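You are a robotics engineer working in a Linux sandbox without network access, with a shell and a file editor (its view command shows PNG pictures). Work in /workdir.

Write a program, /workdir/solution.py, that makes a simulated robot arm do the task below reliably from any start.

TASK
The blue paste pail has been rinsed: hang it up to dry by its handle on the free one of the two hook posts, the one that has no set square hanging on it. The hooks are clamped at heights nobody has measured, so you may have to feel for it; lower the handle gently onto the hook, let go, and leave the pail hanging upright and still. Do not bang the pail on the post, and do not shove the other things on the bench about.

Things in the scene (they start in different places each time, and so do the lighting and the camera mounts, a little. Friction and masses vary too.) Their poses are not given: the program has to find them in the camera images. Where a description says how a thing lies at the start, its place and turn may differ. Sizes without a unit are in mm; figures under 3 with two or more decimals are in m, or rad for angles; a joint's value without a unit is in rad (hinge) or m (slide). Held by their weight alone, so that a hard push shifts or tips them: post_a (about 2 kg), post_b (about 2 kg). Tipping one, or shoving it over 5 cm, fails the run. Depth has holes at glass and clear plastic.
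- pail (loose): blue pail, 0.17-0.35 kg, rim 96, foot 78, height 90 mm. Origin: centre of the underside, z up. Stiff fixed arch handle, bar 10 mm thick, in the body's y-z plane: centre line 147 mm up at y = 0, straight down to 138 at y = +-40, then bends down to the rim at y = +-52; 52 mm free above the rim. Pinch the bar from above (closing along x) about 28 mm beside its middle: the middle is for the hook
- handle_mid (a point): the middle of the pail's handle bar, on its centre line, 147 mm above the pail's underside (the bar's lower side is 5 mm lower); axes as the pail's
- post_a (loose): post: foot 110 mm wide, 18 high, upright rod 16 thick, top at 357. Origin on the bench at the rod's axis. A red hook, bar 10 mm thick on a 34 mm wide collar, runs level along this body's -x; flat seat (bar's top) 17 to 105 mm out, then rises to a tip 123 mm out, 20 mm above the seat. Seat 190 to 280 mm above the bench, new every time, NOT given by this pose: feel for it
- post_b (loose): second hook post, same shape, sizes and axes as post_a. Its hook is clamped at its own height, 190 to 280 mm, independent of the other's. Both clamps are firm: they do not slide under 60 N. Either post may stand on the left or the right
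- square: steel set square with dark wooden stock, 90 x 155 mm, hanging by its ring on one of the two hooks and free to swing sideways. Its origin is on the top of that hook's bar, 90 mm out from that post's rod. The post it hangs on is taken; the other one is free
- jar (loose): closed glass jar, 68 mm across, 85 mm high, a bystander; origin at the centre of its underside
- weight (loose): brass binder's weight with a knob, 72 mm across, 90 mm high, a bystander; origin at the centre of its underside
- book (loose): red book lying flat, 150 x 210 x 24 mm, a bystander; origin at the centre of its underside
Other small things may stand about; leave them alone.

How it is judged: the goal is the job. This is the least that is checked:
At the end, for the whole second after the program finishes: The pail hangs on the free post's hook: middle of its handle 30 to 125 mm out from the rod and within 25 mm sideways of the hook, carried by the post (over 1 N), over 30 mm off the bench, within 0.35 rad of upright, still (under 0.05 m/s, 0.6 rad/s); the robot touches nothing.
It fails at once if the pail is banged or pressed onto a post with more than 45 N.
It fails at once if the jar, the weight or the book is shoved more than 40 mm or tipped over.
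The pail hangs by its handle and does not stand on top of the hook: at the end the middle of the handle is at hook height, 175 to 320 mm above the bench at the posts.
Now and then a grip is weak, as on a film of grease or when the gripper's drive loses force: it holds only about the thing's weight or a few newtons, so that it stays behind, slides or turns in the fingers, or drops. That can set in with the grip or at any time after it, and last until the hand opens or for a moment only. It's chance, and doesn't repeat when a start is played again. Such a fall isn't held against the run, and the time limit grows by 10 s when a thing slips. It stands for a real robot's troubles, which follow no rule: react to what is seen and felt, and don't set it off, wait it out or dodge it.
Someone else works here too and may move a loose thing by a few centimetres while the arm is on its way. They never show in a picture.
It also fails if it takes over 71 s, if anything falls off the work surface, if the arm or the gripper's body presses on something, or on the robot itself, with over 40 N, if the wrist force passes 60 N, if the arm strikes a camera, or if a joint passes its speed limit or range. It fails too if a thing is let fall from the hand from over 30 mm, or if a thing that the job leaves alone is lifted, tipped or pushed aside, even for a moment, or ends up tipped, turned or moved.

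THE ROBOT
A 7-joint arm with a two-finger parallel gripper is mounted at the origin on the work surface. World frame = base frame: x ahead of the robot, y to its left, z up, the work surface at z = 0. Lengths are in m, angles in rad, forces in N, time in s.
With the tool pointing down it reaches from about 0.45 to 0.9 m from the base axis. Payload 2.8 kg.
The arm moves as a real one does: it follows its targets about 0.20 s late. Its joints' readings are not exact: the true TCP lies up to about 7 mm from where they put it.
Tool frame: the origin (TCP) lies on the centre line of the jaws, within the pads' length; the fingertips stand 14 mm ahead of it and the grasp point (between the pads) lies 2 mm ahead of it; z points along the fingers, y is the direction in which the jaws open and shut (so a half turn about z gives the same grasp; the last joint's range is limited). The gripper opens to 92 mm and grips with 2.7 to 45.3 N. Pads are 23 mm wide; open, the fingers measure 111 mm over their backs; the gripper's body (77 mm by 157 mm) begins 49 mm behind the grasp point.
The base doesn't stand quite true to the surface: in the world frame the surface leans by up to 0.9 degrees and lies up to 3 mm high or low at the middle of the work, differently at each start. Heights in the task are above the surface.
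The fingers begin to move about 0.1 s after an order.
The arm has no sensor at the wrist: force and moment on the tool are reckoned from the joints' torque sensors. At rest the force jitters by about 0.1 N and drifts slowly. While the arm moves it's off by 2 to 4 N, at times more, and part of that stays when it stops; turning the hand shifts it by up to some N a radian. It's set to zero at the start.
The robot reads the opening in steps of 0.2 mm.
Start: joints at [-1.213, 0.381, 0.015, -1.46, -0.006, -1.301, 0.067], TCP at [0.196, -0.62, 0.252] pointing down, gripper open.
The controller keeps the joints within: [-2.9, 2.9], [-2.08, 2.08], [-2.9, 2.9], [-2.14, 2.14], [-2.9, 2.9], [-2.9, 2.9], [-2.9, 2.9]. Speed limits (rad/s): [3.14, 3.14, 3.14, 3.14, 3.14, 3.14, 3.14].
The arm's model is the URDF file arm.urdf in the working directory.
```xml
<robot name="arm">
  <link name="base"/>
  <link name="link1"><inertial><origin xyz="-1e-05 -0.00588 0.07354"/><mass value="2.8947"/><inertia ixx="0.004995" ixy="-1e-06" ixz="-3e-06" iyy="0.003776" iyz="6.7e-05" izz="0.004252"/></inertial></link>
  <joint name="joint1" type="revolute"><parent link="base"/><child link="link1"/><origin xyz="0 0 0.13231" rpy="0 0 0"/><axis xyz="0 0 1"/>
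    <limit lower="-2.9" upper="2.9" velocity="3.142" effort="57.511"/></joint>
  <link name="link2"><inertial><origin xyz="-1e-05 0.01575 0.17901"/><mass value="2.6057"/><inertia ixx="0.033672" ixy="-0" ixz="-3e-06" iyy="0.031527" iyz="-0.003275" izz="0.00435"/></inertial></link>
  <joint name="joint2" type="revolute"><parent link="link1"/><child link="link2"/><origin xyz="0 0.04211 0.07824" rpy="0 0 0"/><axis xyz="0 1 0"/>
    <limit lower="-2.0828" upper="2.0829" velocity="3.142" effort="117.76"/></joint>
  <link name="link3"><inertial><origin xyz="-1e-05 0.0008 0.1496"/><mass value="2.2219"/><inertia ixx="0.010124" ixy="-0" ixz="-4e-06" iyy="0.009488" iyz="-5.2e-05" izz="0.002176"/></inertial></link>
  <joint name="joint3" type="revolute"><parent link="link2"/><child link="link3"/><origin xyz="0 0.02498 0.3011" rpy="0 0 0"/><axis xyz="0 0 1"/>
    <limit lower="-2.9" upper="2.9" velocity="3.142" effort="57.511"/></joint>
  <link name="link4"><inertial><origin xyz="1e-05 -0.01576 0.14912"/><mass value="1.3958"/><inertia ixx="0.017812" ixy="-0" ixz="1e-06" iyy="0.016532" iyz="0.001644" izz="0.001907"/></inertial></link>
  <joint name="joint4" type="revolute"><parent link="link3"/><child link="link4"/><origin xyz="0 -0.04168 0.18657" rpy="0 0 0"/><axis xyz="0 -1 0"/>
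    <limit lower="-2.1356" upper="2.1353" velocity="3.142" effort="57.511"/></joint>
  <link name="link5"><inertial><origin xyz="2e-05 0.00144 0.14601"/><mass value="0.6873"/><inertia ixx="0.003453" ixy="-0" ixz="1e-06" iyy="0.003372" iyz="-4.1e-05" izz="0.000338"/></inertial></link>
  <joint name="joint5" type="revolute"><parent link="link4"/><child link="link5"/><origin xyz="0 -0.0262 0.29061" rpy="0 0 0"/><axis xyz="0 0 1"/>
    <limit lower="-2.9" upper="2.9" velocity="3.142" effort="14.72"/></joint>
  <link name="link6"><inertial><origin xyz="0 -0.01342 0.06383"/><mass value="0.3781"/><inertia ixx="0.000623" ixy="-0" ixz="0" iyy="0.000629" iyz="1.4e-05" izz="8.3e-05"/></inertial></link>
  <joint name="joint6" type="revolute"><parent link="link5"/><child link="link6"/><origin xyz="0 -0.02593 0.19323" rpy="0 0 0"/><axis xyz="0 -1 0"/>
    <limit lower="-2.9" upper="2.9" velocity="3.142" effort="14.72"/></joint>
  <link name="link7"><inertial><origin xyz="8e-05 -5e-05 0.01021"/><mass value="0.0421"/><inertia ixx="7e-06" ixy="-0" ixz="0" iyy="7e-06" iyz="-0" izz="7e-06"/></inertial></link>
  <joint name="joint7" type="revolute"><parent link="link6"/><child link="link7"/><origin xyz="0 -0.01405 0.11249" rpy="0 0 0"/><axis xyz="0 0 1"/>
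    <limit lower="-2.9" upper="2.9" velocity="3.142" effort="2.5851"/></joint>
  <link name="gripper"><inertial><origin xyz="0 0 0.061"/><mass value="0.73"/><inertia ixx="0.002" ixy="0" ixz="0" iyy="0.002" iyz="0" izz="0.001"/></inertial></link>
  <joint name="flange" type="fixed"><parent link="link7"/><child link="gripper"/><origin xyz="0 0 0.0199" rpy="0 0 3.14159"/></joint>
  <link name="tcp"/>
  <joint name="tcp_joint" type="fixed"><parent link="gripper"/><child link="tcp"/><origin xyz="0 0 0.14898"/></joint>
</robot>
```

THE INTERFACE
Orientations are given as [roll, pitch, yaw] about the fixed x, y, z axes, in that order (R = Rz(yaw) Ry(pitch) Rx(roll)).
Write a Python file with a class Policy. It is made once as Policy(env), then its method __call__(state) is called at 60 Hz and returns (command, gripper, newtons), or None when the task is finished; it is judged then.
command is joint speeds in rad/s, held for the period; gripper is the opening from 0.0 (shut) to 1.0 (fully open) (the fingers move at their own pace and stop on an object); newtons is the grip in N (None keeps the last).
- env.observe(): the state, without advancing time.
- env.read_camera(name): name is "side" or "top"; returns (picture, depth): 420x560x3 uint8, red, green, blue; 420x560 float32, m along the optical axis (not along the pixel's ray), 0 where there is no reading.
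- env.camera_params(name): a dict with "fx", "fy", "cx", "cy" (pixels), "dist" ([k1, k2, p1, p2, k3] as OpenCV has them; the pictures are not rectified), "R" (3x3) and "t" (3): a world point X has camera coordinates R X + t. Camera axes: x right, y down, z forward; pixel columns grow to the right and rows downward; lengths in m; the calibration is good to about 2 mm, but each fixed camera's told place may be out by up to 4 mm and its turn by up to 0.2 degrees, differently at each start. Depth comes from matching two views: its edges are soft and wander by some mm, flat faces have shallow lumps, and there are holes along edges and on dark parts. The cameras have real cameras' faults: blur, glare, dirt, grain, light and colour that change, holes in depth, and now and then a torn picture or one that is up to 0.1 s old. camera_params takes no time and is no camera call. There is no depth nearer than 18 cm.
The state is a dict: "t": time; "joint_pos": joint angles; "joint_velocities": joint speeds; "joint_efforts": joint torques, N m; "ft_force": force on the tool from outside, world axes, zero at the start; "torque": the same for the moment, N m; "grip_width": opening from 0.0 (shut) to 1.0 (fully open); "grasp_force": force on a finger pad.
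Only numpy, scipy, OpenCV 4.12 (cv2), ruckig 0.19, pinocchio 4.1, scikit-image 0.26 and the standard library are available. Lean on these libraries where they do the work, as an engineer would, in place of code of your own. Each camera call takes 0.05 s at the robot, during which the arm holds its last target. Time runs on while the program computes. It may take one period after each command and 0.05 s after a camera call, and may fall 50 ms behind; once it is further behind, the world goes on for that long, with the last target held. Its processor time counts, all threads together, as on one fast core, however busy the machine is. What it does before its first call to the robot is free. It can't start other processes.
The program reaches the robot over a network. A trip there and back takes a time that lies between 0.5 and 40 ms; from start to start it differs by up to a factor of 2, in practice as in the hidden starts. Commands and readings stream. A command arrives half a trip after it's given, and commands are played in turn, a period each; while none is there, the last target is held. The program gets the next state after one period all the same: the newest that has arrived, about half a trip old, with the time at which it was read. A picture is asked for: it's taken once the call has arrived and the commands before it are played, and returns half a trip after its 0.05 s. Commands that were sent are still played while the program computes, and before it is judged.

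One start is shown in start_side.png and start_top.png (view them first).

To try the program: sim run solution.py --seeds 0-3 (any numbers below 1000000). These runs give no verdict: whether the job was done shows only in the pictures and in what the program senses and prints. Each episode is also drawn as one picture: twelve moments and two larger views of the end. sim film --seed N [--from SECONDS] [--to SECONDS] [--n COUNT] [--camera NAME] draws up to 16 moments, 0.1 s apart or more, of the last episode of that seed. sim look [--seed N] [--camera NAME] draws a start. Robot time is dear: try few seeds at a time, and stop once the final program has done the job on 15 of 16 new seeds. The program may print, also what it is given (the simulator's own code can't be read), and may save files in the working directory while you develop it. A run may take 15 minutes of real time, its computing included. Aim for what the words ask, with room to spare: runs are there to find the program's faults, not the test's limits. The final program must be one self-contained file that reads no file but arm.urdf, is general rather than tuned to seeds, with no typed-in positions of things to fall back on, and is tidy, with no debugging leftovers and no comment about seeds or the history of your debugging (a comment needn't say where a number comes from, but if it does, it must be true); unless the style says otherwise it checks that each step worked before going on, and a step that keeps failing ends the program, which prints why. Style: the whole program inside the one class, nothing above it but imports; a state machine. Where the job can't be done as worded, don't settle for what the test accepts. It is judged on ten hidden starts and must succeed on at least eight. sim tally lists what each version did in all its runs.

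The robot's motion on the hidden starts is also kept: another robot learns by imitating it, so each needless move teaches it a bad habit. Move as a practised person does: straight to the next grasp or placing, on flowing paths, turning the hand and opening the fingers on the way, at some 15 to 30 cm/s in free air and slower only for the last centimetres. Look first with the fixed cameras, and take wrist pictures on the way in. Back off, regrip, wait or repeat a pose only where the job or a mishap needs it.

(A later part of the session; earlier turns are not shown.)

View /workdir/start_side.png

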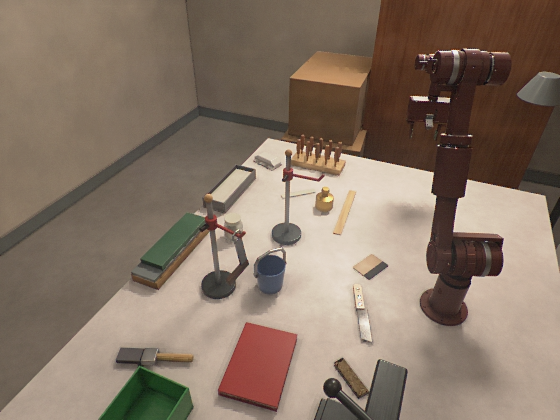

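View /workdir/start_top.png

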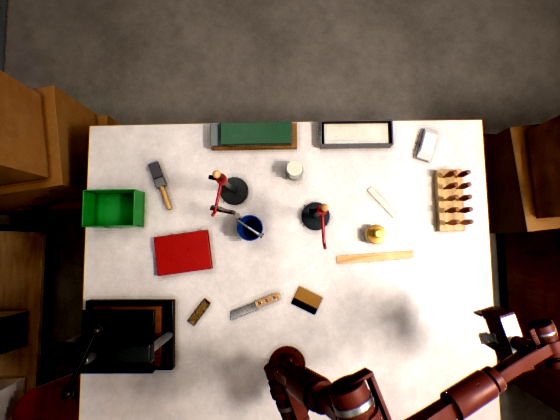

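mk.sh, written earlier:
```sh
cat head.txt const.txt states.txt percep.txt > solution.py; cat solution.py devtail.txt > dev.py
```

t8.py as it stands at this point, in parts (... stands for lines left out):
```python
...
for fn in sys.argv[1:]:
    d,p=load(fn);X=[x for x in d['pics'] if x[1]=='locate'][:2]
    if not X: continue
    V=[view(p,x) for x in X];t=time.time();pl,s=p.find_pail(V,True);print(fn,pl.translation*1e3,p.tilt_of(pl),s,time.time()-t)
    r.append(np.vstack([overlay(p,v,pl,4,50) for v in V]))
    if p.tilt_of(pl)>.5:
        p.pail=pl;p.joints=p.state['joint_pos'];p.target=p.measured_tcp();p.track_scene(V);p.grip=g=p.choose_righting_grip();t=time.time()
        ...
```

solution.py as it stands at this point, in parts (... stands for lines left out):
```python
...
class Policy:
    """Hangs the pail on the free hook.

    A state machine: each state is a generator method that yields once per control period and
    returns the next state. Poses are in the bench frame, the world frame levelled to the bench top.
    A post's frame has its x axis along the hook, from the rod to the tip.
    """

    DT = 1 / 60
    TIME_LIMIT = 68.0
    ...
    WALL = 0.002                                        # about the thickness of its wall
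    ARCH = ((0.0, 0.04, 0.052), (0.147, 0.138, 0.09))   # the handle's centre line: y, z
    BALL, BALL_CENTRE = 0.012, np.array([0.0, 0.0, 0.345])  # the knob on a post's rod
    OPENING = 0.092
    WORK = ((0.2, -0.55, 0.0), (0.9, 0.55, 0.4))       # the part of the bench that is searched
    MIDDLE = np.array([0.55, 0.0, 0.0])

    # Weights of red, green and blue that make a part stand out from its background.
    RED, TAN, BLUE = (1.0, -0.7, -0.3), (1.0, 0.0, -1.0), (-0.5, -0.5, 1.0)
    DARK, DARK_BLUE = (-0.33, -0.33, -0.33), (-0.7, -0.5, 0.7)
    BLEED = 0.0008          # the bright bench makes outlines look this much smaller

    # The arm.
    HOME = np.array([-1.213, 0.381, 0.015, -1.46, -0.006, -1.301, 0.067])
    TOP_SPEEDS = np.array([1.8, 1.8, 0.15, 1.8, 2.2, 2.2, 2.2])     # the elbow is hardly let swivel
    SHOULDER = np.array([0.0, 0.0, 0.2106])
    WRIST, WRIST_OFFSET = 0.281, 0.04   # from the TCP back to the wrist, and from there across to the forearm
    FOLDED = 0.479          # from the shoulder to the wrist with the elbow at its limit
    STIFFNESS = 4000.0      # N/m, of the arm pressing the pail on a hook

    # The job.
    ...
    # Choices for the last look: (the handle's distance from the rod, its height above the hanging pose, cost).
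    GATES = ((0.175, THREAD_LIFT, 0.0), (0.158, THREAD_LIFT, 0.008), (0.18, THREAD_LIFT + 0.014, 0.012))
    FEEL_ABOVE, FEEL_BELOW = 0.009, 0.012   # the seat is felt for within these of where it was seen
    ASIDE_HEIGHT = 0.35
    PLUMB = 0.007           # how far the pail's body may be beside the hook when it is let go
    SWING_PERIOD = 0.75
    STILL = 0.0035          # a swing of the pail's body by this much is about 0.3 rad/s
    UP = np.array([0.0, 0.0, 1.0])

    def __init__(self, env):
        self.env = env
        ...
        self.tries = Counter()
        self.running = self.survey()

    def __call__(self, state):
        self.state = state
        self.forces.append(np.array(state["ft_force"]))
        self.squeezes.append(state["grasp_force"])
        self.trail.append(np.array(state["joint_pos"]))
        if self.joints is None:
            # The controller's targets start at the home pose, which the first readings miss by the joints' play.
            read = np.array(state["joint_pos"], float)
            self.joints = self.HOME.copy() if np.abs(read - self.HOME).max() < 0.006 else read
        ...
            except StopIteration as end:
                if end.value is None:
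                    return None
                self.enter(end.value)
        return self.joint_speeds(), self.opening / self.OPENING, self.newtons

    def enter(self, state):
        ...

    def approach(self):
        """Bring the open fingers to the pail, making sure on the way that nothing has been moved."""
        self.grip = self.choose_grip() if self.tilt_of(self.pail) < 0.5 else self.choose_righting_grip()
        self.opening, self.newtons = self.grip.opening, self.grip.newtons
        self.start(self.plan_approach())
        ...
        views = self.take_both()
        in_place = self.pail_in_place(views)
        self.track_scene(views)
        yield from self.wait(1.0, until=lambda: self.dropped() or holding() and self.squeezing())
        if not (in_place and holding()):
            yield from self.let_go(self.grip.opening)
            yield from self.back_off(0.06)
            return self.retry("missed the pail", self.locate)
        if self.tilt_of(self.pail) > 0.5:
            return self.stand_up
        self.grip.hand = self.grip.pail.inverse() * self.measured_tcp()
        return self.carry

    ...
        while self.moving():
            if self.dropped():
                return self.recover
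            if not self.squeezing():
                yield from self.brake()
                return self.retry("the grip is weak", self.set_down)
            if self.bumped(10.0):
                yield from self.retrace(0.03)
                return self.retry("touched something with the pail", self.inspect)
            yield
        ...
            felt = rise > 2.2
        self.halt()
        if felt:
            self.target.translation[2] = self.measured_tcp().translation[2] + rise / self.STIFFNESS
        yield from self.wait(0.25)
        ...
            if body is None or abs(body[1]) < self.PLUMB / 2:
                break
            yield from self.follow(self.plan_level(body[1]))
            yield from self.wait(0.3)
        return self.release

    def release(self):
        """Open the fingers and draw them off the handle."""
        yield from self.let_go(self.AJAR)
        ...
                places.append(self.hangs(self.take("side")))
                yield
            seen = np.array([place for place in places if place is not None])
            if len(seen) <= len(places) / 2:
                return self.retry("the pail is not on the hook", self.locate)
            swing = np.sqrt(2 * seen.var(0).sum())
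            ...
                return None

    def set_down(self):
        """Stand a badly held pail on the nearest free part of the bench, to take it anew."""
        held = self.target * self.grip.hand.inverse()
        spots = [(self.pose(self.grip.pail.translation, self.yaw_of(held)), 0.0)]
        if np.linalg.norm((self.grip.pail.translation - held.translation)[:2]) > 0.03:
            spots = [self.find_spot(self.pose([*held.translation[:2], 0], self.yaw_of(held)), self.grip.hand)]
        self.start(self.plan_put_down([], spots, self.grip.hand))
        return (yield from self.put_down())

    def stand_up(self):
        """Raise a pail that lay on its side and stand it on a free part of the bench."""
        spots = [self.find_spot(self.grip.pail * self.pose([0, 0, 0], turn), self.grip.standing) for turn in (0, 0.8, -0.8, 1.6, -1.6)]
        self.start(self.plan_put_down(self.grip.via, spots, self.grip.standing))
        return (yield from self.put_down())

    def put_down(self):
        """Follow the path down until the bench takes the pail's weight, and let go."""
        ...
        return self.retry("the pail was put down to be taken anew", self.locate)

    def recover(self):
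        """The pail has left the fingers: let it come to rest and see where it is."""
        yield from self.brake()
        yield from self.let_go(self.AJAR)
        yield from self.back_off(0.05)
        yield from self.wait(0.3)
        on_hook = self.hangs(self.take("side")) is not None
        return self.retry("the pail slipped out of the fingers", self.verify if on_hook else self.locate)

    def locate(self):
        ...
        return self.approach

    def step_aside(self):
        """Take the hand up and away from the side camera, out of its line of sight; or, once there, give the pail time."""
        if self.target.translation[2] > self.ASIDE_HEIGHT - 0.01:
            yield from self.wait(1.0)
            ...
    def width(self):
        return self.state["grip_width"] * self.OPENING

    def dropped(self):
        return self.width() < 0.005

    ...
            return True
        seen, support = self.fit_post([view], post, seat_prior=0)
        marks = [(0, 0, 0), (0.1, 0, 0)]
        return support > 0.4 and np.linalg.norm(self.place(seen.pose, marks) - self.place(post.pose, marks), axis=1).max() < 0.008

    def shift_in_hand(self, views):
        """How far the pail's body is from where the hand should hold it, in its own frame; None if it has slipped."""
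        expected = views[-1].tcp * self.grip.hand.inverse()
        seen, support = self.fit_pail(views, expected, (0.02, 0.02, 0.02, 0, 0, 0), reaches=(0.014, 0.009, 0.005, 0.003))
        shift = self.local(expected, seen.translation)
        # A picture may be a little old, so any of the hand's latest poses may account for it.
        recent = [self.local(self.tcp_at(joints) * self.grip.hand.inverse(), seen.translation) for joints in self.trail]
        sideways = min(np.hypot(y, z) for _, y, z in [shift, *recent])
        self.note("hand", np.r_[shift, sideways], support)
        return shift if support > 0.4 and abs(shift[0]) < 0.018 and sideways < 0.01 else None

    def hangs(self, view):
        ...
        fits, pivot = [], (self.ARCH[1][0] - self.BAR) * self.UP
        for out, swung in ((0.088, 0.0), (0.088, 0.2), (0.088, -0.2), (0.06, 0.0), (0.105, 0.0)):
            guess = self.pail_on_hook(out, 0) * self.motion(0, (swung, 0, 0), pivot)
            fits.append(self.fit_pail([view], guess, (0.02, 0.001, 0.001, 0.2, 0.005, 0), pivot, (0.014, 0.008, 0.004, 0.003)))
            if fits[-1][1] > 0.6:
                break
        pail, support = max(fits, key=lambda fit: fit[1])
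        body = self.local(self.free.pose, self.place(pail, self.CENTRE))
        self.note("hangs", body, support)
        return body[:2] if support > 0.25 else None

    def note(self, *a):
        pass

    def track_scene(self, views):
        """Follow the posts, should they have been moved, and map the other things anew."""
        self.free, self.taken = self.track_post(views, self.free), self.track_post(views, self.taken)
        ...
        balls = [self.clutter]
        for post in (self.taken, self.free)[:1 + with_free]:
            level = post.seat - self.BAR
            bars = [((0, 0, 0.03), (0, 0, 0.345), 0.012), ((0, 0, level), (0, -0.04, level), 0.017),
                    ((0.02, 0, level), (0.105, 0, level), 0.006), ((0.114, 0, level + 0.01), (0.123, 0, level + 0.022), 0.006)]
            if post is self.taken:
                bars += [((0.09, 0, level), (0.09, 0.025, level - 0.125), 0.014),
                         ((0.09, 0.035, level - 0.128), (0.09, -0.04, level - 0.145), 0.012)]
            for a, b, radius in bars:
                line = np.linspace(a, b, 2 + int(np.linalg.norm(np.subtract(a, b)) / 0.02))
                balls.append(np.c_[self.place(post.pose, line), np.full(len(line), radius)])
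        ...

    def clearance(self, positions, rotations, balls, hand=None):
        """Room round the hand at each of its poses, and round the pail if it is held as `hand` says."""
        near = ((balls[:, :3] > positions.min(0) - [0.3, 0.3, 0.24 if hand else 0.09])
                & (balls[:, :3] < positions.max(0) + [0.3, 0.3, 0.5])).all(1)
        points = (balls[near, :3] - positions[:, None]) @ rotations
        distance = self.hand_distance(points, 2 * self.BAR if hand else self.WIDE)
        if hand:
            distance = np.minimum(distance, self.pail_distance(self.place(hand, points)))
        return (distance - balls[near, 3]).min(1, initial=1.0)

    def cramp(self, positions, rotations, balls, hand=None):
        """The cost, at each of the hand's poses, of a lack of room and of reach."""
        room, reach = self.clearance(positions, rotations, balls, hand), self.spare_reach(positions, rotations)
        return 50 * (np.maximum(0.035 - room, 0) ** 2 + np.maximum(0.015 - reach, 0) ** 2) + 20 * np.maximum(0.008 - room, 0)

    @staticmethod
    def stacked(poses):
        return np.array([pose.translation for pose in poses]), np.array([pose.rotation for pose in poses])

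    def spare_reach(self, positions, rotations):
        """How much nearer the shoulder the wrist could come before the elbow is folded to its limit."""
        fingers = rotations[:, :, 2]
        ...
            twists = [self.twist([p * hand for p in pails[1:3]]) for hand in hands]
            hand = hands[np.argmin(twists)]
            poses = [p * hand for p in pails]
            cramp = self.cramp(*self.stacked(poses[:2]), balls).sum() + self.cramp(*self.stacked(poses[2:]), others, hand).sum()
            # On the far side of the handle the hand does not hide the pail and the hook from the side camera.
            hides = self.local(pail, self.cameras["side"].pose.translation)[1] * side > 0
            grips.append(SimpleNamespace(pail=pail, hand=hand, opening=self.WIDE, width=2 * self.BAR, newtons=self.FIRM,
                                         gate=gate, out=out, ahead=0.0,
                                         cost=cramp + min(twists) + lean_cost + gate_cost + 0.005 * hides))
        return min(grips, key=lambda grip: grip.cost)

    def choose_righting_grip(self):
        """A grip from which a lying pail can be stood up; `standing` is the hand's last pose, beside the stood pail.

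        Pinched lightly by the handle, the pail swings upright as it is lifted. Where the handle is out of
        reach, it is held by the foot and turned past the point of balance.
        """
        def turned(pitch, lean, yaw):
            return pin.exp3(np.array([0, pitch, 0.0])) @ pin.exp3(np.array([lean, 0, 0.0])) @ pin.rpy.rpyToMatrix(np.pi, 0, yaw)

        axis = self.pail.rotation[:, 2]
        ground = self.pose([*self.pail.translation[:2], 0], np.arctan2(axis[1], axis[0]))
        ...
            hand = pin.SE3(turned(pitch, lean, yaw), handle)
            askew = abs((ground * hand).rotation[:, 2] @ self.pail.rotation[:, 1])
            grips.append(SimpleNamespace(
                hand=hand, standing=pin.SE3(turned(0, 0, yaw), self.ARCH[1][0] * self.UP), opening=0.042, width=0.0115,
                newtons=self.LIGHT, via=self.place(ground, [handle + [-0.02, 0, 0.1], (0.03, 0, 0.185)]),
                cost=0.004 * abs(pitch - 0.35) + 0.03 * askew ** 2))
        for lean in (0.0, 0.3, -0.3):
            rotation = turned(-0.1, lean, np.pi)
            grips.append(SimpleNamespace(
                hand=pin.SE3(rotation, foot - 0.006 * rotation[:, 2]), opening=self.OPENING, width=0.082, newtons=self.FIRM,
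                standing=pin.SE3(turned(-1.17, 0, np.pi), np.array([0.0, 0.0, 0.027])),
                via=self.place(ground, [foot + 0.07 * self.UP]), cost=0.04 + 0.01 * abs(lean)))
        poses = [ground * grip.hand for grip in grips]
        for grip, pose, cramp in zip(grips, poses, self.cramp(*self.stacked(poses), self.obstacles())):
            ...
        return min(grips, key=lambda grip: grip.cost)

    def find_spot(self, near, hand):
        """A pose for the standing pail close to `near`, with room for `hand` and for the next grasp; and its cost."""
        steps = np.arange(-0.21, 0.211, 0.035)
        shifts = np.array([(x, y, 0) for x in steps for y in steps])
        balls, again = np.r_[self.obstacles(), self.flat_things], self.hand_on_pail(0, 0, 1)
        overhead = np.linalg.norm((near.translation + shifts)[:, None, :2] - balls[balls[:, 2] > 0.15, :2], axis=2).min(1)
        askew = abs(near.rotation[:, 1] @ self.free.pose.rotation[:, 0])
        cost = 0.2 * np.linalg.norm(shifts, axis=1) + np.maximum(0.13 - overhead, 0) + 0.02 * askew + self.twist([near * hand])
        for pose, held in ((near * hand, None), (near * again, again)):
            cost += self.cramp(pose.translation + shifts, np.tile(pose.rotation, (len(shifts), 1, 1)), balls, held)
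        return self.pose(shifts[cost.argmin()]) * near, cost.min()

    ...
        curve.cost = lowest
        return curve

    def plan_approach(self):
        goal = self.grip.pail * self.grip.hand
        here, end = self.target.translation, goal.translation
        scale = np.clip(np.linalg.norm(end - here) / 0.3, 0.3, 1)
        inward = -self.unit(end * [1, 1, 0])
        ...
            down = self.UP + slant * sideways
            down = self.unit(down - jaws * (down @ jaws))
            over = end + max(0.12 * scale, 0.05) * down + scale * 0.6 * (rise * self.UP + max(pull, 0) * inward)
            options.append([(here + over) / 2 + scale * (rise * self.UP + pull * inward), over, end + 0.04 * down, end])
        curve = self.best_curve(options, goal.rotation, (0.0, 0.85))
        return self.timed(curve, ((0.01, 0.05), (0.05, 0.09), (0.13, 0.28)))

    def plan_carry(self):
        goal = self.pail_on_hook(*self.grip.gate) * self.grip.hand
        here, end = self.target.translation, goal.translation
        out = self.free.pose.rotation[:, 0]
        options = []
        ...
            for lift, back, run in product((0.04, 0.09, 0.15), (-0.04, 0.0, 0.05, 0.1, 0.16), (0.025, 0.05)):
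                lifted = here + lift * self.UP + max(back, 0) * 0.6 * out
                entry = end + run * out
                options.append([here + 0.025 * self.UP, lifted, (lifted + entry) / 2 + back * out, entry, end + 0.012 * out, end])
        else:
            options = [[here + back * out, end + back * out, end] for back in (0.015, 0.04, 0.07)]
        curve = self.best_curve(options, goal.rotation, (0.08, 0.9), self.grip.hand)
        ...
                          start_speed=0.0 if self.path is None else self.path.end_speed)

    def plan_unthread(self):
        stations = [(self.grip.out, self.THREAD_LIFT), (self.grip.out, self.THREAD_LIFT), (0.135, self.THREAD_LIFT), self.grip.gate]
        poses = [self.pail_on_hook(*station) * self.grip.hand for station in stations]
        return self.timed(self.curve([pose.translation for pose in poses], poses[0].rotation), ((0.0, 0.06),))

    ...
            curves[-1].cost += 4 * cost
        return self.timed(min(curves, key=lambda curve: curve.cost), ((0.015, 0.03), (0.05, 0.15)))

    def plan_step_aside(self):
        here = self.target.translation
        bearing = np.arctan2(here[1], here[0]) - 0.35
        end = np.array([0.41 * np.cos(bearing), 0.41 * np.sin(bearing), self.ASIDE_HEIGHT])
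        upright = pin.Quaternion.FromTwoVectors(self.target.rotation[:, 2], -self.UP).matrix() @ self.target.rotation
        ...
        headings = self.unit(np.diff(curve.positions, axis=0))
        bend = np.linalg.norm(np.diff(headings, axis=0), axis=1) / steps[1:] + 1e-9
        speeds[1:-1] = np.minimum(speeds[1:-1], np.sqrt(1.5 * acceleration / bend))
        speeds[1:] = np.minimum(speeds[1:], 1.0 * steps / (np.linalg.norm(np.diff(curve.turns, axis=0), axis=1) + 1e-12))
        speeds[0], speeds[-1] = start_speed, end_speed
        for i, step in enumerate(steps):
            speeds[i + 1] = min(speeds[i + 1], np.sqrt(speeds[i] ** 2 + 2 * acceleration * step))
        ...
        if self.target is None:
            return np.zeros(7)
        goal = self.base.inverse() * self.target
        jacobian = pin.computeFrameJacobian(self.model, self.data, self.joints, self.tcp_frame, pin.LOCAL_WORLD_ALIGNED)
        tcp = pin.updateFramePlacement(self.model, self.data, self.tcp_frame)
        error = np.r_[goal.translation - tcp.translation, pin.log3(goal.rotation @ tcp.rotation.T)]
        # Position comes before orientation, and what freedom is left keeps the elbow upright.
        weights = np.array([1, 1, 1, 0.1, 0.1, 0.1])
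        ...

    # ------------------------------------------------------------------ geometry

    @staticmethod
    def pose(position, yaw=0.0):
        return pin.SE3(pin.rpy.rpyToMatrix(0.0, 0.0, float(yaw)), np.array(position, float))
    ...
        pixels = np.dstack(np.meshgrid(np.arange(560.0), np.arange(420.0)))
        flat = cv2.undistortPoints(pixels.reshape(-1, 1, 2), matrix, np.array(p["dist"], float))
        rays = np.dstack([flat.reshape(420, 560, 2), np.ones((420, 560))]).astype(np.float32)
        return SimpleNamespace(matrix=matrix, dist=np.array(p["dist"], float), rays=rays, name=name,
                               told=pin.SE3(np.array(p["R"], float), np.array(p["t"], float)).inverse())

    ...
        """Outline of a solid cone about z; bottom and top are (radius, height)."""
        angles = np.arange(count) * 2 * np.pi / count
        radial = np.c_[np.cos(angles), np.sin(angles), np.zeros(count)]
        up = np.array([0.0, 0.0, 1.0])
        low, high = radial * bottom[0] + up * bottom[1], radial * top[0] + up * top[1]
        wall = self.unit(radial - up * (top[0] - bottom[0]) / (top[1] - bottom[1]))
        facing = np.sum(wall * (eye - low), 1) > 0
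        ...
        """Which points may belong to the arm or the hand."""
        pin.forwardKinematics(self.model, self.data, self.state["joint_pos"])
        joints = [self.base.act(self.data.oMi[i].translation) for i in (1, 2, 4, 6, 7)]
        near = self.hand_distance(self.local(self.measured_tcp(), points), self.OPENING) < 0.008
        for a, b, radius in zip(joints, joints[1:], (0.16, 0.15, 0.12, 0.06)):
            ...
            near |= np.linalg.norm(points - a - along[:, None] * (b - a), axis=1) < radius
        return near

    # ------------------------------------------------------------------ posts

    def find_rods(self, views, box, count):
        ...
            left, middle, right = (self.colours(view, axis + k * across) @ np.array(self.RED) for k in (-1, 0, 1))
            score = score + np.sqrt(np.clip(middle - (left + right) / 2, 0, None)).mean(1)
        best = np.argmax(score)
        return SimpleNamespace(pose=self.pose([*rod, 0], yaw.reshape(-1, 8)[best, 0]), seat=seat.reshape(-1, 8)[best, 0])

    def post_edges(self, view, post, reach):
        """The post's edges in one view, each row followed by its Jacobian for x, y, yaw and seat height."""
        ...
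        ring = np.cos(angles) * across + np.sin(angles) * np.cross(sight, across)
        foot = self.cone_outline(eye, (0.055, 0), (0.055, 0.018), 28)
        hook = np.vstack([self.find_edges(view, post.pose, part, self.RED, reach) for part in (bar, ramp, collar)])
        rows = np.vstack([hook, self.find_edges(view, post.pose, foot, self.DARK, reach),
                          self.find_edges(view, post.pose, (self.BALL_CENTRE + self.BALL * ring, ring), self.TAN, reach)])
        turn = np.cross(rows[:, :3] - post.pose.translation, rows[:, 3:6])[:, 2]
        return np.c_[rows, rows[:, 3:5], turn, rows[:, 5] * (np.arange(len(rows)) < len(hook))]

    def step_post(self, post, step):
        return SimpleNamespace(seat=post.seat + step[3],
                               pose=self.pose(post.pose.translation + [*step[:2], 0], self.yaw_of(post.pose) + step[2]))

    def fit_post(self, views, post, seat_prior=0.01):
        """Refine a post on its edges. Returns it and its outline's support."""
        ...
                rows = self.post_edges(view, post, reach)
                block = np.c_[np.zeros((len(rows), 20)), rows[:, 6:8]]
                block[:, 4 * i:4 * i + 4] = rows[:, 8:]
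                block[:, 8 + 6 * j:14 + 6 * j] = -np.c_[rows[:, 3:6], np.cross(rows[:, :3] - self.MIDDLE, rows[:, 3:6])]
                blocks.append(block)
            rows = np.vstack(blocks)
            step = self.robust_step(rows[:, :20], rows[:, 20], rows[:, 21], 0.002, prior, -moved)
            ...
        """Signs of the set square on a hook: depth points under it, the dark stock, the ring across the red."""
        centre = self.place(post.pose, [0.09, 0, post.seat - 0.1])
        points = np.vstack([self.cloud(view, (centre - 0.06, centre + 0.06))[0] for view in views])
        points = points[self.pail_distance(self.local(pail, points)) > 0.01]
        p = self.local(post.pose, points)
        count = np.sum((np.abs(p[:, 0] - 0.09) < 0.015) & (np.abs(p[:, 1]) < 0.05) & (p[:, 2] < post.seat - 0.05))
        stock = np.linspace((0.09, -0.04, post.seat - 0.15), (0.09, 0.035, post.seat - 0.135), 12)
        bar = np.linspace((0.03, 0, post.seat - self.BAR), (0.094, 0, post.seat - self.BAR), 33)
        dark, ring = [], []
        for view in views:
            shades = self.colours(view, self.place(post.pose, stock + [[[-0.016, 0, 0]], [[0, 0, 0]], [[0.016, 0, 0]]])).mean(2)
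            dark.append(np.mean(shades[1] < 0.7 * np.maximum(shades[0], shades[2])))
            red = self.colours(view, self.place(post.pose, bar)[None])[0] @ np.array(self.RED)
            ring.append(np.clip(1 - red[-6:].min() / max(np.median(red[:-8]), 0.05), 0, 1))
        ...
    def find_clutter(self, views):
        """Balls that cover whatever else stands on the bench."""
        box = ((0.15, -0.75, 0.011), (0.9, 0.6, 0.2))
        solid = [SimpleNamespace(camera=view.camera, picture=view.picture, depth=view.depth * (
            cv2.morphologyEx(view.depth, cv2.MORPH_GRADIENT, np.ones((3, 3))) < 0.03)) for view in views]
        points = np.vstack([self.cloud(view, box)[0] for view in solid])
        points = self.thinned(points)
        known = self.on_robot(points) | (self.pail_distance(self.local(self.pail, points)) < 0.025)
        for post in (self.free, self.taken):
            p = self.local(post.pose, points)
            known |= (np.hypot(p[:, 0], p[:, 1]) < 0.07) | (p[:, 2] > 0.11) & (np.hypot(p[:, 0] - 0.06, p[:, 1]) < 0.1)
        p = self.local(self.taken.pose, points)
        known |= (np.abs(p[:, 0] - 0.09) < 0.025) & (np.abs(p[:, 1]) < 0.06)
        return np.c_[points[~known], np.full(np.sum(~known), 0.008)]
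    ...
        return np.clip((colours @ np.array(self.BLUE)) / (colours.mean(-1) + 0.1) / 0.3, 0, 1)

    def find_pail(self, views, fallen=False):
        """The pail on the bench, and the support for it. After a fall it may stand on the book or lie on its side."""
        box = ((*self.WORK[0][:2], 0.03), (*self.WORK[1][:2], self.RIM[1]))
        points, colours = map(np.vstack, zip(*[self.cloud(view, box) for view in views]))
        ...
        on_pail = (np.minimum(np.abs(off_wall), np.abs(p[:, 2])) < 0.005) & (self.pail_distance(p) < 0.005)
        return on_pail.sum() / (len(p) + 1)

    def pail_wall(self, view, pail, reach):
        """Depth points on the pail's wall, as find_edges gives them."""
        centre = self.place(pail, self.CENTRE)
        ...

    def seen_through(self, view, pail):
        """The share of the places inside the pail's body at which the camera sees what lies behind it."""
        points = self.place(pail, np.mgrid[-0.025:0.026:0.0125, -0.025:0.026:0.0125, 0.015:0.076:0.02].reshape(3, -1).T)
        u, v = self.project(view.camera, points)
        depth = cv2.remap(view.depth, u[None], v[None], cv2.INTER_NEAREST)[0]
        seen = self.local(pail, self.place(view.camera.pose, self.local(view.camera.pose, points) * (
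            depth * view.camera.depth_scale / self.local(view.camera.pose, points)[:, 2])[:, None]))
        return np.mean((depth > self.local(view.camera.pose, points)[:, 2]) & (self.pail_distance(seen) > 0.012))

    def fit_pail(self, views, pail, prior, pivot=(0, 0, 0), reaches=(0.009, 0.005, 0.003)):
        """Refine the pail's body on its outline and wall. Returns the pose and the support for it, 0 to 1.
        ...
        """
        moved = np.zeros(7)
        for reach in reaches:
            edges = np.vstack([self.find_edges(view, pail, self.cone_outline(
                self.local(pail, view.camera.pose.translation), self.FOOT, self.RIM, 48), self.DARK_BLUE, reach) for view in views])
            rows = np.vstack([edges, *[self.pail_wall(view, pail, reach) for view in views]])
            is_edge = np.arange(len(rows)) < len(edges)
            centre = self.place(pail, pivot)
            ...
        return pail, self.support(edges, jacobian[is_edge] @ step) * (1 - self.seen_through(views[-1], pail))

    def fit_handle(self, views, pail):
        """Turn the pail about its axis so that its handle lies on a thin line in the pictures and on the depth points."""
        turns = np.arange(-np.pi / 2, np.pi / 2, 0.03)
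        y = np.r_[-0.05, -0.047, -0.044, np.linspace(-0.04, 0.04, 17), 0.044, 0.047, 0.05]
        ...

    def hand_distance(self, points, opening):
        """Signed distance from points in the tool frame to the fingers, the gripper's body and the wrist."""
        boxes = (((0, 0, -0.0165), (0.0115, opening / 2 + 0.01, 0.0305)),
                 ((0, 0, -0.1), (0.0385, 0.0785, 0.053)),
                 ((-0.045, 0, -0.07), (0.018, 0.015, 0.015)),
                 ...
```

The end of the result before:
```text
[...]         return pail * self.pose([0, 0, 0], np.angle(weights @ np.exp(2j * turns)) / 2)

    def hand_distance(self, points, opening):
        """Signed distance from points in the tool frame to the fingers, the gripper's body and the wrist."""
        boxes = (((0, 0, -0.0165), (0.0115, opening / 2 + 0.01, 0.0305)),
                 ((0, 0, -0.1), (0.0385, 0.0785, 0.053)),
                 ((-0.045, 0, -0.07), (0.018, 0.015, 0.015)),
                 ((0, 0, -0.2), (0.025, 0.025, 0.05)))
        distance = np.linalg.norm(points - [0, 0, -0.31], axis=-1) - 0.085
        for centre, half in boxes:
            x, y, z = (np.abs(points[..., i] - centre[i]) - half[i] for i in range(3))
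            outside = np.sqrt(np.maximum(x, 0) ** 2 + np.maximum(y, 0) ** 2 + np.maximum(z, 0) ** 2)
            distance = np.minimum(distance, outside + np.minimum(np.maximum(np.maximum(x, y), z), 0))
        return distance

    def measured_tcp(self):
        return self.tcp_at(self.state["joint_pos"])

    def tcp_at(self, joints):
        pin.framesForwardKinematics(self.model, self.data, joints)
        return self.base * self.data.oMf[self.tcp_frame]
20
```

```bash
cd /workdir; python - <<'E'
s=open('solution.py').read()
def rep(a,b):
    global s
    assert s.count(a)==1,(s.count(a),a);s=s.replace(a,b)
def cut(name,nxt):
    global s
    a=s.index('    def '+name+'(');b=s.index(nxt,a+5) if nxt else len(s);t=s[a:b];s=s[:a]+s[b:];return t.rstrip('\n')+'\n\n'
rep('''    A state machine: each state is a generator method that yields once per control period and
    returns the next state. Poses''','''    A state machine: each state is a generator method that yields once per control period and
    returns the next state. The job is survey, approach, grasp, carry, thread, seat, release, verify;
    the other states deal with mishaps.

    Poses''')
rep('''are in the bench frame, the world frame levelled to the bench top.
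    A post's frame has its x axis along the hook, from the rod to the tip.''','''are in the bench frame, the world frame levelled to the bench top. A post's frame has its
    x axis along the hook, from the rod to the tip. The gate is the place in front of the hook's tip
    from which the handle is threaded on. A grip's `hand` is the TCP's pose in the pail's frame.''')
rep("    OPENING = 0.092\n    WORK = ((0.2, -0.55, 0.0), (0.9, 0.55, 0.4))       #","    WORK = ((0.2, -0.55, 0.0), (0.9, 0.55, 0.4))        #")
rep("    MIDDLE = np.array([0.55, 0.0, 0.0])\n","    MIDDLE = np.mean(WORK, 0) * [1, 1, 0]\n    UP = np.array([0.0, 0.0, 1.0])\n")
rep("about 0.3 rad/s\n    UP = np.array([0.0, 0.0, 1.0])\n","about 0.35 rad/s\n")
rep("    SHOULDER =","    OPENING = 0.092\n    SHOULDER =")
rep("# the elbow is hardly let swivel","# rad/s; joint 3 swivels the elbow")
rep("# N/m, of the arm pressing the pail on a hook","# N/m, roughly, of the arm pressing the pail on a hook")
rep("    ASIDE_HEIGHT = 0.35\n","    ASIDE_HEIGHT = 0.35     # of the hand when it is taken out of the side camera's way\n")
rep("    SWING_PERIOD = 0.75\n","    SWING_PERIOD = 0.75     # s, a little over one swing of the hanging pail\n")
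rep("# The controller's targets start at the home pose, which the first readings miss by the joints' play.","# The controller's targets begin at the start pose, which the first readings can miss by a few mrad.")
rep("                self.enter(end.value)\n","                self.running = end.value()\n")
cut('enter','    def retry');cut('note','    def track_scene')
rep('        self.note("hand", np.r_[shift, sideways], support)\n','');rep('        self.note("hangs", body, support)\n','')
rep("self.choose_grip() if self.tilt_of(self.pail) < 0.5 else self.choose_righting_grip()","self.choose_righting_grip() if self.lying() else self.choose_grip()")
rep('''        yield from self.wait(1.0, until=lambda: self.dropped() or holding() and self.squeezing())
''','''        yield from self.wait(1.0, until=lambda: self.dropped() or holding())
        yield from self.wait(0.15, until=self.squeezing)
''')
rep('''        if self.tilt_of(self.pail) > 0.5:
''','''        if not self.squeezing():
            yield from self.let_go(self.grip.opening)
            return self.retry("the fingers do not squeeze", self.grasp)
        if self.lying():
''')
rep('''    @staticmethod
    def tilt_of(pose):
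        return np.arccos(np.clip(pose.rotation[2, 2], -1, 1))

''','''    @staticmethod
    def stacked(poses):
        return np.array([pose.translation for pose in poses]), np.array([pose.rotation for pose in poses])

@@GEOM@@''')
a=s.index("    @staticmethod\n    def stacked");b=s.index("    def spare_reach");s=s[:a]+s[b:]
g=cut('tcp_at',None);g+=cut('measured_tcp',None);g+=cut('hand_distance',None);g+=cut('pail_distance','    @staticmethod\n    def thinned')
s=s.rstrip('\n')+'\n';rep('@@GEOM@@',g)
rep('''    def dropped(self):''','''    def lying(self):
        return self.pail.rotation[2, 2] < 0.8

    def dropped(self):''')
rep("if len(seen) <= len(places) / 2:","if len(seen) < 2:")
rep('''        yield from self.wait(0.3)
        on_hook = self.hangs(self.take("side")) is not None
        return self.retry("the pail slipped out of the fingers", self.verify if on_hook else self.locate)
''','''        return self.retry("the pail slipped out of the fingers", self.verify)
''')
rep("The pail has left the fingers: let it come to rest and see where it is.","The pail has left the fingers, to land on the hook or on the bench: get clear of it.")
rep("0.24 if hand else 0.09","0.24 if held else 0.09");rep("2 * self.BAR if hand else self.WIDE","2 * self.BAR if held else self.WIDE");rep("        if hand:\n","        if held:\n")
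rep("        near = ((balls[:, :3] > positions.min(0)","        held = hand is not None\n        near = ((balls[:, :3] > positions.min(0)")
rep(", rays=rays, name=name,",", rays=rays,")
rep("        up = np.array([0.0, 0.0, 1.0])\n","        up = self.UP\n")
rep('''        spots = [self.find_spot(self.grip.pail * self.pose([0, 0, 0], turn), self.grip.standing) for turn in (0, 0.8, -0.8, 1.6, -1.6)]
''','''        spots = [self.find_spot(self.grip.pail * self.pose([0, 0, 0], turn), self.grip.standing)
                 for turn in (0.0, 0.8, -0.8, 1.6, -1.6)]
''')
s=s.replace("return (yield from self.put_down())","return self.put_down")
rep('''        """Stand a badly held pail on the nearest free part of the bench, to take it anew."""
''','''        """Head for the nearest free part of the bench with a badly held pail."""
''')
rep('''        """Raise a pail that lay on its side and stand it on a free part of the bench."""
''','''        """Start raising a pail that lay on its side, towards a free part of the bench."""
''')
rep('''self.grip.hand))
        return self.put_down''','''self.grip.hand))
        yield
        return self.put_down''')
rep('''self.grip.standing))
        return self.put_down''','''self.grip.standing))
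        yield
        return self.put_down''')
rep("Take the hand up and away from the side camera, out of its line of sight; or, once there, give the pail time.","Take the hand out of the side camera's line of sight; once there, give the pail time to settle.")
rep('''        return support > 0.4 and np.linalg.norm(self.place(seen.pose, marks) - self.place(post.pose, marks), axis=1).max() < 0.008
''','''        shifts = np.linalg.norm(self.place(seen.pose, marks) - self.place(post.pose, marks), axis=1)
        return support > 0.4 and shifts.max() < 0.008
''')
rep("How far the pail's body is from where the hand should hold it, in its own frame; None if it has slipped.","The pail's offset, in its own axes, from where the hand should hold it; None if it has slipped.")
rep('''        seen, support = self.fit_pail(views, expected, (0.02, 0.02, 0.02, 0, 0, 0), reaches=(0.014, 0.009, 0.005, 0.003))
''','''        seen, support = self.fit_pail(views, expected, (0.02, 0.02, 0.02, 0, 0, 0), reaches=self.WIDE_SEARCH)
''')
rep("pivot, (0.014, 0.008, 0.004, 0.003)))","pivot, self.WIDE_SEARCH))")
rep("look this much smaller\n","look this much smaller\n    WIDE_SEARCH = (0.014, 0.009, 0.005, 0.003)  # how far from an outline its edge is sought, round by round\n")
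rep('''        recent = [self.local(self.tcp_at(joints) * self.grip.hand.inverse(), seen.translation) for joints in self.trail]
''','''        recent = [self.local(self.tcp_at(q) * self.grip.hand.inverse(), seen.translation) for q in self.trail]
''')
rep('''            bars = [((0, 0, 0.03), (0, 0, 0.345), 0.012), ((0, 0, level), (0, -0.04, level), 0.017),
                    ((0.02, 0, level), (0.105, 0, level), 0.006), ((0.114, 0, level + 0.01), (0.123, 0, level + 0.022), 0.006)]
            if post is self.taken:
                bars += [((0.09, 0, level), (0.09, 0.025, level - 0.125), 0.014),
                         ((0.09, 0.035, level - 0.128), (0.09, -0.04, level - 0.145), 0.012)]
''','''            bars = [((0, 0, 0.03), self.BALL_CENTRE, self.BALL),                            # rod
                    ((0, 0, level), (0, -0.04, level), 0.017),                              # collar and screw
                    ((0.02, 0, level), (0.105, 0, level), 0.006),                           # seat
                    ((0.114, 0, level + 0.01), (0.123, 0, level + 0.022), 0.006)]           # tip
            if post is self.taken:
                bars += [((0.09, 0, level), (0.09, 0.025, level - 0.125), 0.014),           # the square's blade
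                         ((0.09, 0.035, level - 0.128), (0.09, -0.04, level - 0.145), 0.012)]   # and its stock
''')
rep('''        return 50 * (np.maximum(0.035 - room, 0) ** 2 + np.maximum(0.015 - reach, 0) ** 2) + 20 * np.maximum(0.008 - room, 0)
''','''        tight = np.maximum(0.035 - room, 0) ** 2 + np.maximum(0.015 - reach, 0) ** 2
        return 50 * tight + 20 * np.maximum(0.008 - room, 0)
''')
rep('''            cramp = self.cramp(*self.stacked(poses[:2]), balls).sum() + self.cramp(*self.stacked(poses[2:]), others, hand).sum()
''','''            cramp = np.sum(self.cramp(*self.stacked(poses[:2]), balls)
                           + self.cramp(*self.stacked(poses[2:]), others, hand))
''')
rep('''            grips.append(SimpleNamespace(pail=pail, hand=hand, opening=self.WIDE, width=2 * self.BAR, newtons=self.FIRM,
                                         gate=gate, out=out, ahead=0.0,
''','''            grips.append(SimpleNamespace(pail=pail, hand=hand, opening=self.WIDE, width=2 * self.BAR,
                                         newtons=self.FIRM, gate=gate, out=out, ahead=0.0,
''')
rep("A grip from which a lying pail can be stood up; `standing` is the hand's last pose, beside the stood pail.","A grip from which a lying pail can be stood up; `standing` is the hand's pose as it is let go.")
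rep('''            return pin.exp3(np.array([0, pitch, 0.0])) @ pin.exp3(np.array([lean, 0, 0.0])) @ pin.rpy.rpyToMatrix(np.pi, 0, yaw)
''','''            return pin.rpy.rpyToMatrix(lean, pitch, 0.0) @ pin.rpy.rpyToMatrix(np.pi, 0.0, yaw)
''')
rep('''                hand=hand, standing=pin.SE3(turned(0, 0, yaw), self.ARCH[1][0] * self.UP), opening=0.042, width=0.0115,
                newtons=self.LIGHT, via=self.place(ground, [handle + [-0.02, 0, 0.1], (0.03, 0, 0.185)]),
''','''                hand=hand, opening=0.042, width=0.0115, newtons=self.LIGHT,
                standing=pin.SE3(turned(0, 0, yaw), self.ARCH[1][0] * self.UP),
                via=self.place(ground, [handle + [-0.02, 0, 0.1], (0.03, 0, 0.185)]),
''')
rep('''                hand=pin.SE3(rotation, foot - 0.006 * rotation[:, 2]), opening=self.OPENING, width=0.082, newtons=self.FIRM,
                standing=pin.SE3(turned(-1.17, 0, np.pi), np.array([0.0, 0.0, 0.027])),
''','''                hand=pin.SE3(rotation, foot - 0.006 * rotation[:, 2]), opening=self.OPENING, width=0.082,
                newtons=self.FIRM, standing=pin.SE3(turned(-1.17, 0, np.pi), 0.027 * self.UP),
''')
rep("A pose for the standing pail close to `near`, with room for `hand` and for the next grasp; and its cost.","A pose for the pail close to `near`, with room for `hand` and for the next grasp; and its cost.")
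rep('''        overhead = np.linalg.norm((near.translation + shifts)[:, None, :2] - balls[balls[:, 2] > 0.15, :2], axis=2).min(1)
''','''        tall = balls[balls[:, 2] > 0.15, :2]
        overhead = np.linalg.norm((near.translation + shifts)[:, None, :2] - tall, axis=2).min(1)
''')
rep('''np.maximum(0.13 - overhead, 0) + 0.02 * askew + self.twist([near * hand])
''','''np.maximum(0.13 - overhead, 0) + 0.02 * askew
        cost += self.twist([near * hand])
''')
rep('''    def plan_approach(self):
''','''    def plan_approach(self):
        """One sweep to the grasp, the last stretch of it in the plane between the fingers."""
''')
rep('''            options.append([(here + over) / 2 + scale * (rise * self.UP + pull * inward), over, end + 0.04 * down, end])
''','''            middle = (here + over) / 2 + scale * (rise * self.UP + pull * inward)
            options.append([middle, over, end + 0.04 * down, end])
''')
rep('''    def plan_carry(self):
''','''    def plan_carry(self):
        """Up off the bench and round to the gate, arriving along the hook."""
''')
rep('''                options.append([here + 0.025 * self.UP, lifted, (lifted + entry) / 2 + back * out, entry, end + 0.012 * out, end])
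''','''                middle = (lifted + entry) / 2 + back * out
                options.append([here + 0.025 * self.UP, lifted, middle, entry, end + 0.012 * out, end])
''')
rep('''        stations = [(self.grip.out, self.THREAD_LIFT), (self.grip.out, self.THREAD_LIFT), (0.135, self.THREAD_LIFT), self.grip.gate]
''','''        """Up off the seat and back to the gate."""
        stations = [(out, self.THREAD_LIFT) for out in (self.grip.out, self.grip.out, 0.135)] + [self.grip.gate]
''')
rep('''    def plan_step_aside(self):
''','''    def plan_step_aside(self):
        """Up, in towards the base and round away from the side camera, with the hand upright."""
''')
rep('''        speeds[1:] = np.minimum(speeds[1:], 1.0 * steps / (np.linalg.norm(np.diff(curve.turns, axis=0), axis=1) + 1e-12))
''','''        turning = np.linalg.norm(np.diff(curve.turns, axis=0), axis=1) / steps + 1e-9
        speeds[1:] = np.minimum(speeds[1:], self.TURN_RATE / turning)
''')
rep("    OPENING = 0.092\n","    TURN_RATE = 1.0         # rad/s, of the hand\n    OPENING = 0.092\n")
rep('''        jacobian = pin.computeFrameJacobian(self.model, self.data, self.joints, self.tcp_frame, pin.LOCAL_WORLD_ALIGNED)
''','''        jacobian = pin.computeFrameJacobian(self.model, self.data, self.joints, self.tcp_frame,
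                                            pin.LOCAL_WORLD_ALIGNED)
''')
rep('''        return SimpleNamespace(pose=self.pose([*rod, 0], yaw.reshape(-1, 8)[best, 0]), seat=seat.reshape(-1, 8)[best, 0])
''','''        return SimpleNamespace(pose=self.pose([*rod, 0], yaw[..., 0].flat[best]), seat=seat[..., 0].flat[best])
''')
rep('''        rows = np.vstack([hook, self.find_edges(view, post.pose, foot, self.DARK, reach),
                          self.find_edges(view, post.pose, (self.BALL_CENTRE + self.BALL * ring, ring), self.TAN, reach)])
''','''        ball = (self.BALL_CENTRE + self.BALL * ring, ring)
        rows = np.vstack([hook, self.find_edges(view, post.pose, foot, self.DARK, reach),
                          self.find_edges(view, post.pose, ball, self.TAN, reach)])
''')
rep('''        return SimpleNamespace(seat=post.seat + step[3],
                               pose=self.pose(post.pose.translation + [*step[:2], 0], self.yaw_of(post.pose) + step[2]))
''','''        pose = self.pose(post.pose.translation + [*step[:2], 0], self.yaw_of(post.pose) + step[2])
        return SimpleNamespace(pose=pose, seat=post.seat + step[3])
''')
rep('''                block[:, 8 + 6 * j:14 + 6 * j] = -np.c_[rows[:, 3:6], np.cross(rows[:, :3] - self.MIDDLE, rows[:, 3:6])]
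''','''                moments = np.cross(rows[:, :3] - self.MIDDLE, rows[:, 3:6])
                block[:, 8 + 6 * j:14 + 6 * j] = -np.c_[rows[:, 3:6], moments]
''')
rep('''        dark, ring = [], []
        for view in views:
            shades = self.colours(view, self.place(post.pose, stock + [[[-0.016, 0, 0]], [[0, 0, 0]], [[0.016, 0, 0]]])).mean(2)
''','''        strips = self.place(post.pose, [stock + [x, 0, 0] for x in (-0.016, 0.0, 0.016)])
        dark, ring = [], []
        for view in views:
            shades = self.colours(view, strips).mean(2)
''')
rep('''        points = self.place(pail, np.mgrid[-0.025:0.026:0.0125, -0.025:0.026:0.0125, 0.015:0.076:0.02].reshape(3, -1).T)
''','''        inside = np.mgrid[-0.025:0.026:0.0125, -0.025:0.026:0.0125, 0.015:0.076:0.02].reshape(3, -1).T
        points = self.place(pail, inside)
''')
rep('''        seen = self.local(pail, self.place(view.camera.pose, self.local(view.camera.pose, points) * (
            depth * view.camera.depth_scale / self.local(view.camera.pose, points)[:, 2])[:, None]))
        return np.mean((depth > self.local(view.camera.pose, points)[:, 2]) & (self.pail_distance(seen) > 0.012))
''','''        rays = self.local(view.camera.pose, points)
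        stretch = depth * view.camera.depth_scale / rays[:, 2]
        seen = self.local(pail, self.place(view.camera.pose, rays * stretch[:, None]))
        return np.mean((stretch > 1) & (self.pail_distance(seen) > 0.012))
''')
rep('''            edges = np.vstack([self.find_edges(view, pail, self.cone_outline(
                self.local(pail, view.camera.pose.translation), self.FOOT, self.RIM, 48), self.DARK_BLUE, reach) for view in views])
''','''            edges = np.vstack([self.pail_edges(view, pail, reach) for view in views])
''')
rep('''    def pail_wall(''','''    def pail_edges(self, view, pail, reach):
        outline = self.cone_outline(self.local(pail, view.camera.pose.translation), self.FOOT, self.RIM, 48)
        return self.find_edges(view, pail, outline, self.DARK_BLUE, reach)

    def pail_wall(''')
rep("Turn the pail about its axis so that its handle lies on a thin line in the pictures and on the depth points.","Turn the pail about its axis until its handle lies on a thin line and on the depth points.")
rep("The pail on the bench, and the support for it. After a fall it may stand on the book or lie on its side.","The pail on the bench, and the support for it. If `fallen`, it may be on the book or on its side.")
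rep('''        boxes = (((0, 0, -0.0165),''','''        # Centre and half sizes of the fingers, the body, the bracket on it, and the neck.
        boxes = (((0, 0, -0.0165),''')
rep('''        points = np.vstack([self.cloud(view, box)[0] for view in solid])
        points = self.thinned(points)
''','''        points = self.thinned(np.vstack([self.cloud(view, box)[0] for view in solid]))
''')
rep('''        solid = [SimpleNamespace''','''        # At a step in depth the readings float between the near thing and the far one.
        solid = [SimpleNamespace''')
rep('''            known |= (np.hypot(p[:, 0], p[:, 1]) < 0.07) | (p[:, 2] > 0.11) & (np.hypot(p[:, 0] - 0.06, p[:, 1]) < 0.1)
''','''            known |= np.hypot(p[:, 0], p[:, 1]) < 0.07
            known |= (p[:, 2] > 0.11) & (np.hypot(p[:, 0] - 0.06, p[:, 1]) < 0.1)
''')
rep("# ------------------------------------------------------------------ posts","# ------------------------------------------------------------------ posts and bystanders")
open('solution.py','w').write(s)
t=open('devtail.txt').read()
a=t.index("    def enter");b=t.index("    def __call__");t=t[:a]+t[b:]
a=t.index("    def note");b=t.index("    def meddle");t=t[:a]+t[b:]
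t=t.replace("        r=s.meddle(r)\n","        if s.running.__name__!=s.name: s.name=s.running.__name__; s.events.append((round(st['t'],2),s.name))\n        r=s.meddle(r)\n")
open('devtail.txt','w').write(t)
E
mkdir -p parts; mv head.txt const.txt const0.txt states.txt percep.txt parts/; echo 'cat solution.py devtail.txt > dev.py' > mk.sh; sh mk.sh; awk 'length>120{print FILENAME": "FNR}' solution.py; wc -l solution.py; python t3.py | cut -c1-150 | sed -n '1,3p;18p'; python t7.py | tail -1; sed -i 's/p.tilt_of(pl)/np.arccos(pl.rotation[2,2].clip(-1,1))/g; s/X=\[x for x in d\[.pics.\] if x\[1\]==.locate.\]\[:2\]/&;p.flat_things=np.zeros((0,4))/' t8.py; python t8.py old/1799220811_26535.pkl
cat > moved.txt <<'E'
_Q=Policy
class Policy(_Q):
    k=0
    def find_clutter(s,v):
        c=super().find_clutter(v)
        if s.k==0:
            s.k=1;s.a=np.random.default_rng(int(s.pail.translation[1]*50)+100).uniform(0,6.28);s.pail=s.pose([.03*np.cos(s.a),.03*np.sin(s.a),0])*s.pail;print('pail off',s.a)
        elif s.k==1 and s.opening==0:
            s.k=2;s.free=s.step_post(s.free,[-.01,.03*np.sign(np.sin(s.a)),.1,0]);print('post off')
        return c
E
cat dev.py moved.txt > dev_moved.py; mv logs/* old/; sim run dev_moved.py --seeds 16-18 | grep -v drawn
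sed 's/WHEN=.*/WHEN=lambda s,k: s.name=="thread" and s.clock>(0.25 if s.free.pose.translation[1]>0 else 1.1)/' drop.txt | cat dev.py - > dev_drop.py; sim run dev_drop.py --seeds 1,2,7 | grep -v drawn
```

```text
1230 solution.py
 0 survey 0.20 grip 0.03 clutter 831 side -1 lean 0.12 gate [0.175, 0.032] c0.032 | 14ms 3.5s clr 30 q4 -1.97 q7 1.0 e0.00 v0.6 | 12ms 1.6s clr 21 q4 
 1 survey 0.15 grip 0.04 clutter 773 side -1 lean 0.42 gate [0.175, 0.032] c0.001 | 9ms 3.4s clr 53 q4 -1.99 q7 1.1 e0.00 v0.6 | 9ms 2.0s clr 21 q4 -1
 2 survey 0.20 grip 0.03 clutter 831 side -1 lean 0.42 gate [0.175, 0.032] c0.001 | 7ms 3.9s clr 59 q4 -1.96 q7 1.1 e0.00 v0.5 | 9ms 1.8s clr 21 q4 -1
17 survey 0.21 grip 0.02 clutter 799 side +1 lean 0.12 gate [0.18, 0.046] c0.151 | 22ms 4.4s clr 39 q4 -2.11 q7 1.3 e0.04 v1.2 | 65ms 3.0s clr 8 q4 -2
0 288
old/1799220811_26535.pkl [428.  197.9  39. ] 1.4730841789360618 0.7798165137614679 0.32553672790527344
  grip 0.092 0.045 [419.3 192.4  46. ] [ -8.5  -5.3 -99.5]
    3.7 clr 0.042 qmax [0.5 0.3 0.  2.1 0.4 1.3 2.1] err 0.0
    3.2 clr 0.015 qmax [1.  0.7 0.2 2.1 1.2 1.3 0.4] err 0.052
[498.  127.9  23. ] [ 0.5 -0.8 -0.4]
seed 16: ran (15.95 s, 0.36 s of it while the program computed)
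  peaks (forces smoothed over 0.04 s; joint_speed as a share of its limit): {'wrist_N': 3.19, 'joint_speed': 0.37}
  printed:
    pail off 1.7777616021540077
    3.0 s: something has been moved
    post off
    6.8 s: the pail is not in front of the hook
    14.4 s: the pail hangs 90 mm from the rod and swings by 3.4 mm.
    logs/1799222173_12742.pkl [(0.02, 'approach'), (2.97, 'locate'), (3.11, 'approach'), (4.4, 'grasp'), (4.76, 'carry'), (6.51, 'inspect'), (6.81, 'carry'), (7.58, 'thread'), (9.04, 'seat'), (10.31, 'release'), (11.31, 'verify'), (14.38, 'END')]
seed 17: ran (13.57 s, 0.42 s of it while the program computed)
  peaks (forces smoothed over 0.04 s; joint_speed as a share of its limit): {'wrist_N': 2.52, 'joint_speed': 0.36}
  printed:
    pail off 4.57918145974022
    3.0 s: something has been moved
    post off
    6.8 s: the pail is not in front of the hook
    9.5 s: the pail is not plumb on the hook
    11.9 s: the pail hangs 91 mm from the rod and swings by 2.9 mm.
    logs/1799222154_12746.pkl [(0.07, 'approach'), (2.95, 'locate'), (3.08, 'approach'), (4.56, 'grasp'), (4.92, 'carry'), (6.46, 'inspect'), (6.77, 'carry'), (7.71, 'thread'), (9.21, 'seat'), (9.51, 'level'), (10.18, 'release'), (11.18, 'verify'), (11.94, 'END')]
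seed 18: ran (16.44 s, 0.5 s of it while the program computed)
  peaks (forces smoothed over 0.04 s; joint_speed as a share of its limit): {'wrist_N': 3.43, 'joint_speed': 0.35}
  printed:
    pail off 4.072805573833619
    3.8 s: something has been moved
    post off
    10.1 s: the pail is not in front of the hook
    14.9 s: the pail hangs 92 mm from the rod and swings by 0.8 mm.
    logs/1799222158_12745.pkl [(0.07, 'approach'), (3.78, 'locate'), (4.08, 'approach'), (6.08, 'grasp'), (6.44, 'carry'), (9.76, 'inspect'), (10.06, 'carry'), (11.03, 'thread'), (12.62, 'seat'), (13.15, 'release'), (14.15, 'verify'), (14.92, 'END')]
3 run
seed 1: ran (50.03 s, 0.22 s of it while the program computed)
  peaks (forces smoothed over 0.04 s; joint_speed as a share of its limit): {'wrist_N': 6.02, 'joint_speed': 0.2}
  printed:
    inject 7.85 thread bottom [ 0.471 -0.242  0.081]
    9.3 s: the pail slipped out of the fingers
    48.4 s: the pail hangs 63 mm from the rod and swings by 3.1 mm.
    logs/1799222589_21139.pkl [(0.02, 'approach'), (4.16, 'grasp'), (4.52, 'carry'), (6.72, 'thread'), (8.22, 'seat'), (8.23, 'recover'), (9.27, 'verify'), (48.43, 'END')]
seed 2: ran (28.69 s, 0.79 s of it while the program computed)
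  peaks (forces smoothed over 0.04 s; joint_speed as a share of its limit): {'wrist_N': 4.01, 'joint_speed': 0.32}
  printed:
    inject 6.4917 thread bottom [0.528 0.178 0.138]
    7.9 s: the pail slipped out of the fingers
    8.7 s: the pail is not on the hook
    17.9 s: the pail was put down to be taken anew
    27.1 s: the pail hangs 90 mm from the rod and swings by 2.4 mm.
    logs/1799222251_21140.pkl [(0.02, 'approach'), (3.83, 'grasp'), (4.2, 'carry'), (6.18, 'thread'), (6.88, 'recover'), (7.91, 'verify'), (8.66, 'locate'), (8.98, 'approach'), (12.93, 'grasp'), (13.12, 'stand_up'), (13.35, 'put_down'), (17.93, 'locate'), (18.07, 'approach'), (20.61, 'grasp'), (20.98, 'carry'), (22.81, 'thread'), (24.27, 'seat'), (25.32, 'release'), (26.32, 'verify'), (27.07, 'END')]
seed 7: ran (21.31 s, 0.26 s of it while the program computed)
  peaks (forces smoothed over 0.04 s; joint_speed as a share of its limit): {'wrist_N': 3.97, 'joint_speed': 0.27}
  printed:
    4.3 s: the grip is weak
    5.4 s: the pail slipped out of the fingers
    6.1 s: the pail is not on the hook
    inject 10.6167 thread bottom [ 0.527 -0.074  0.123]
    12.0 s: the pail slipped out of the fingers
    19.7 s: the pail hangs 97 mm from the rod and swings by 3.4 mm.
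    logs/1799222295_21144.pkl [(0.02, 'approach'), (3.5, 'grasp'), (3.86, 'carry'), (4.29, 'set_down'), (4.31, 'put_down'), (4.33, 'recover'), (5.36, 'verify'), (6.12, 'locate'), (6.27, 'approach'), (7.66, 'grasp'), (8.02, 'carry'), (9.48, 'thread'), (11.0, 'recover'), (12.03, 'verify'), (19.73, 'END')]
3 run
```

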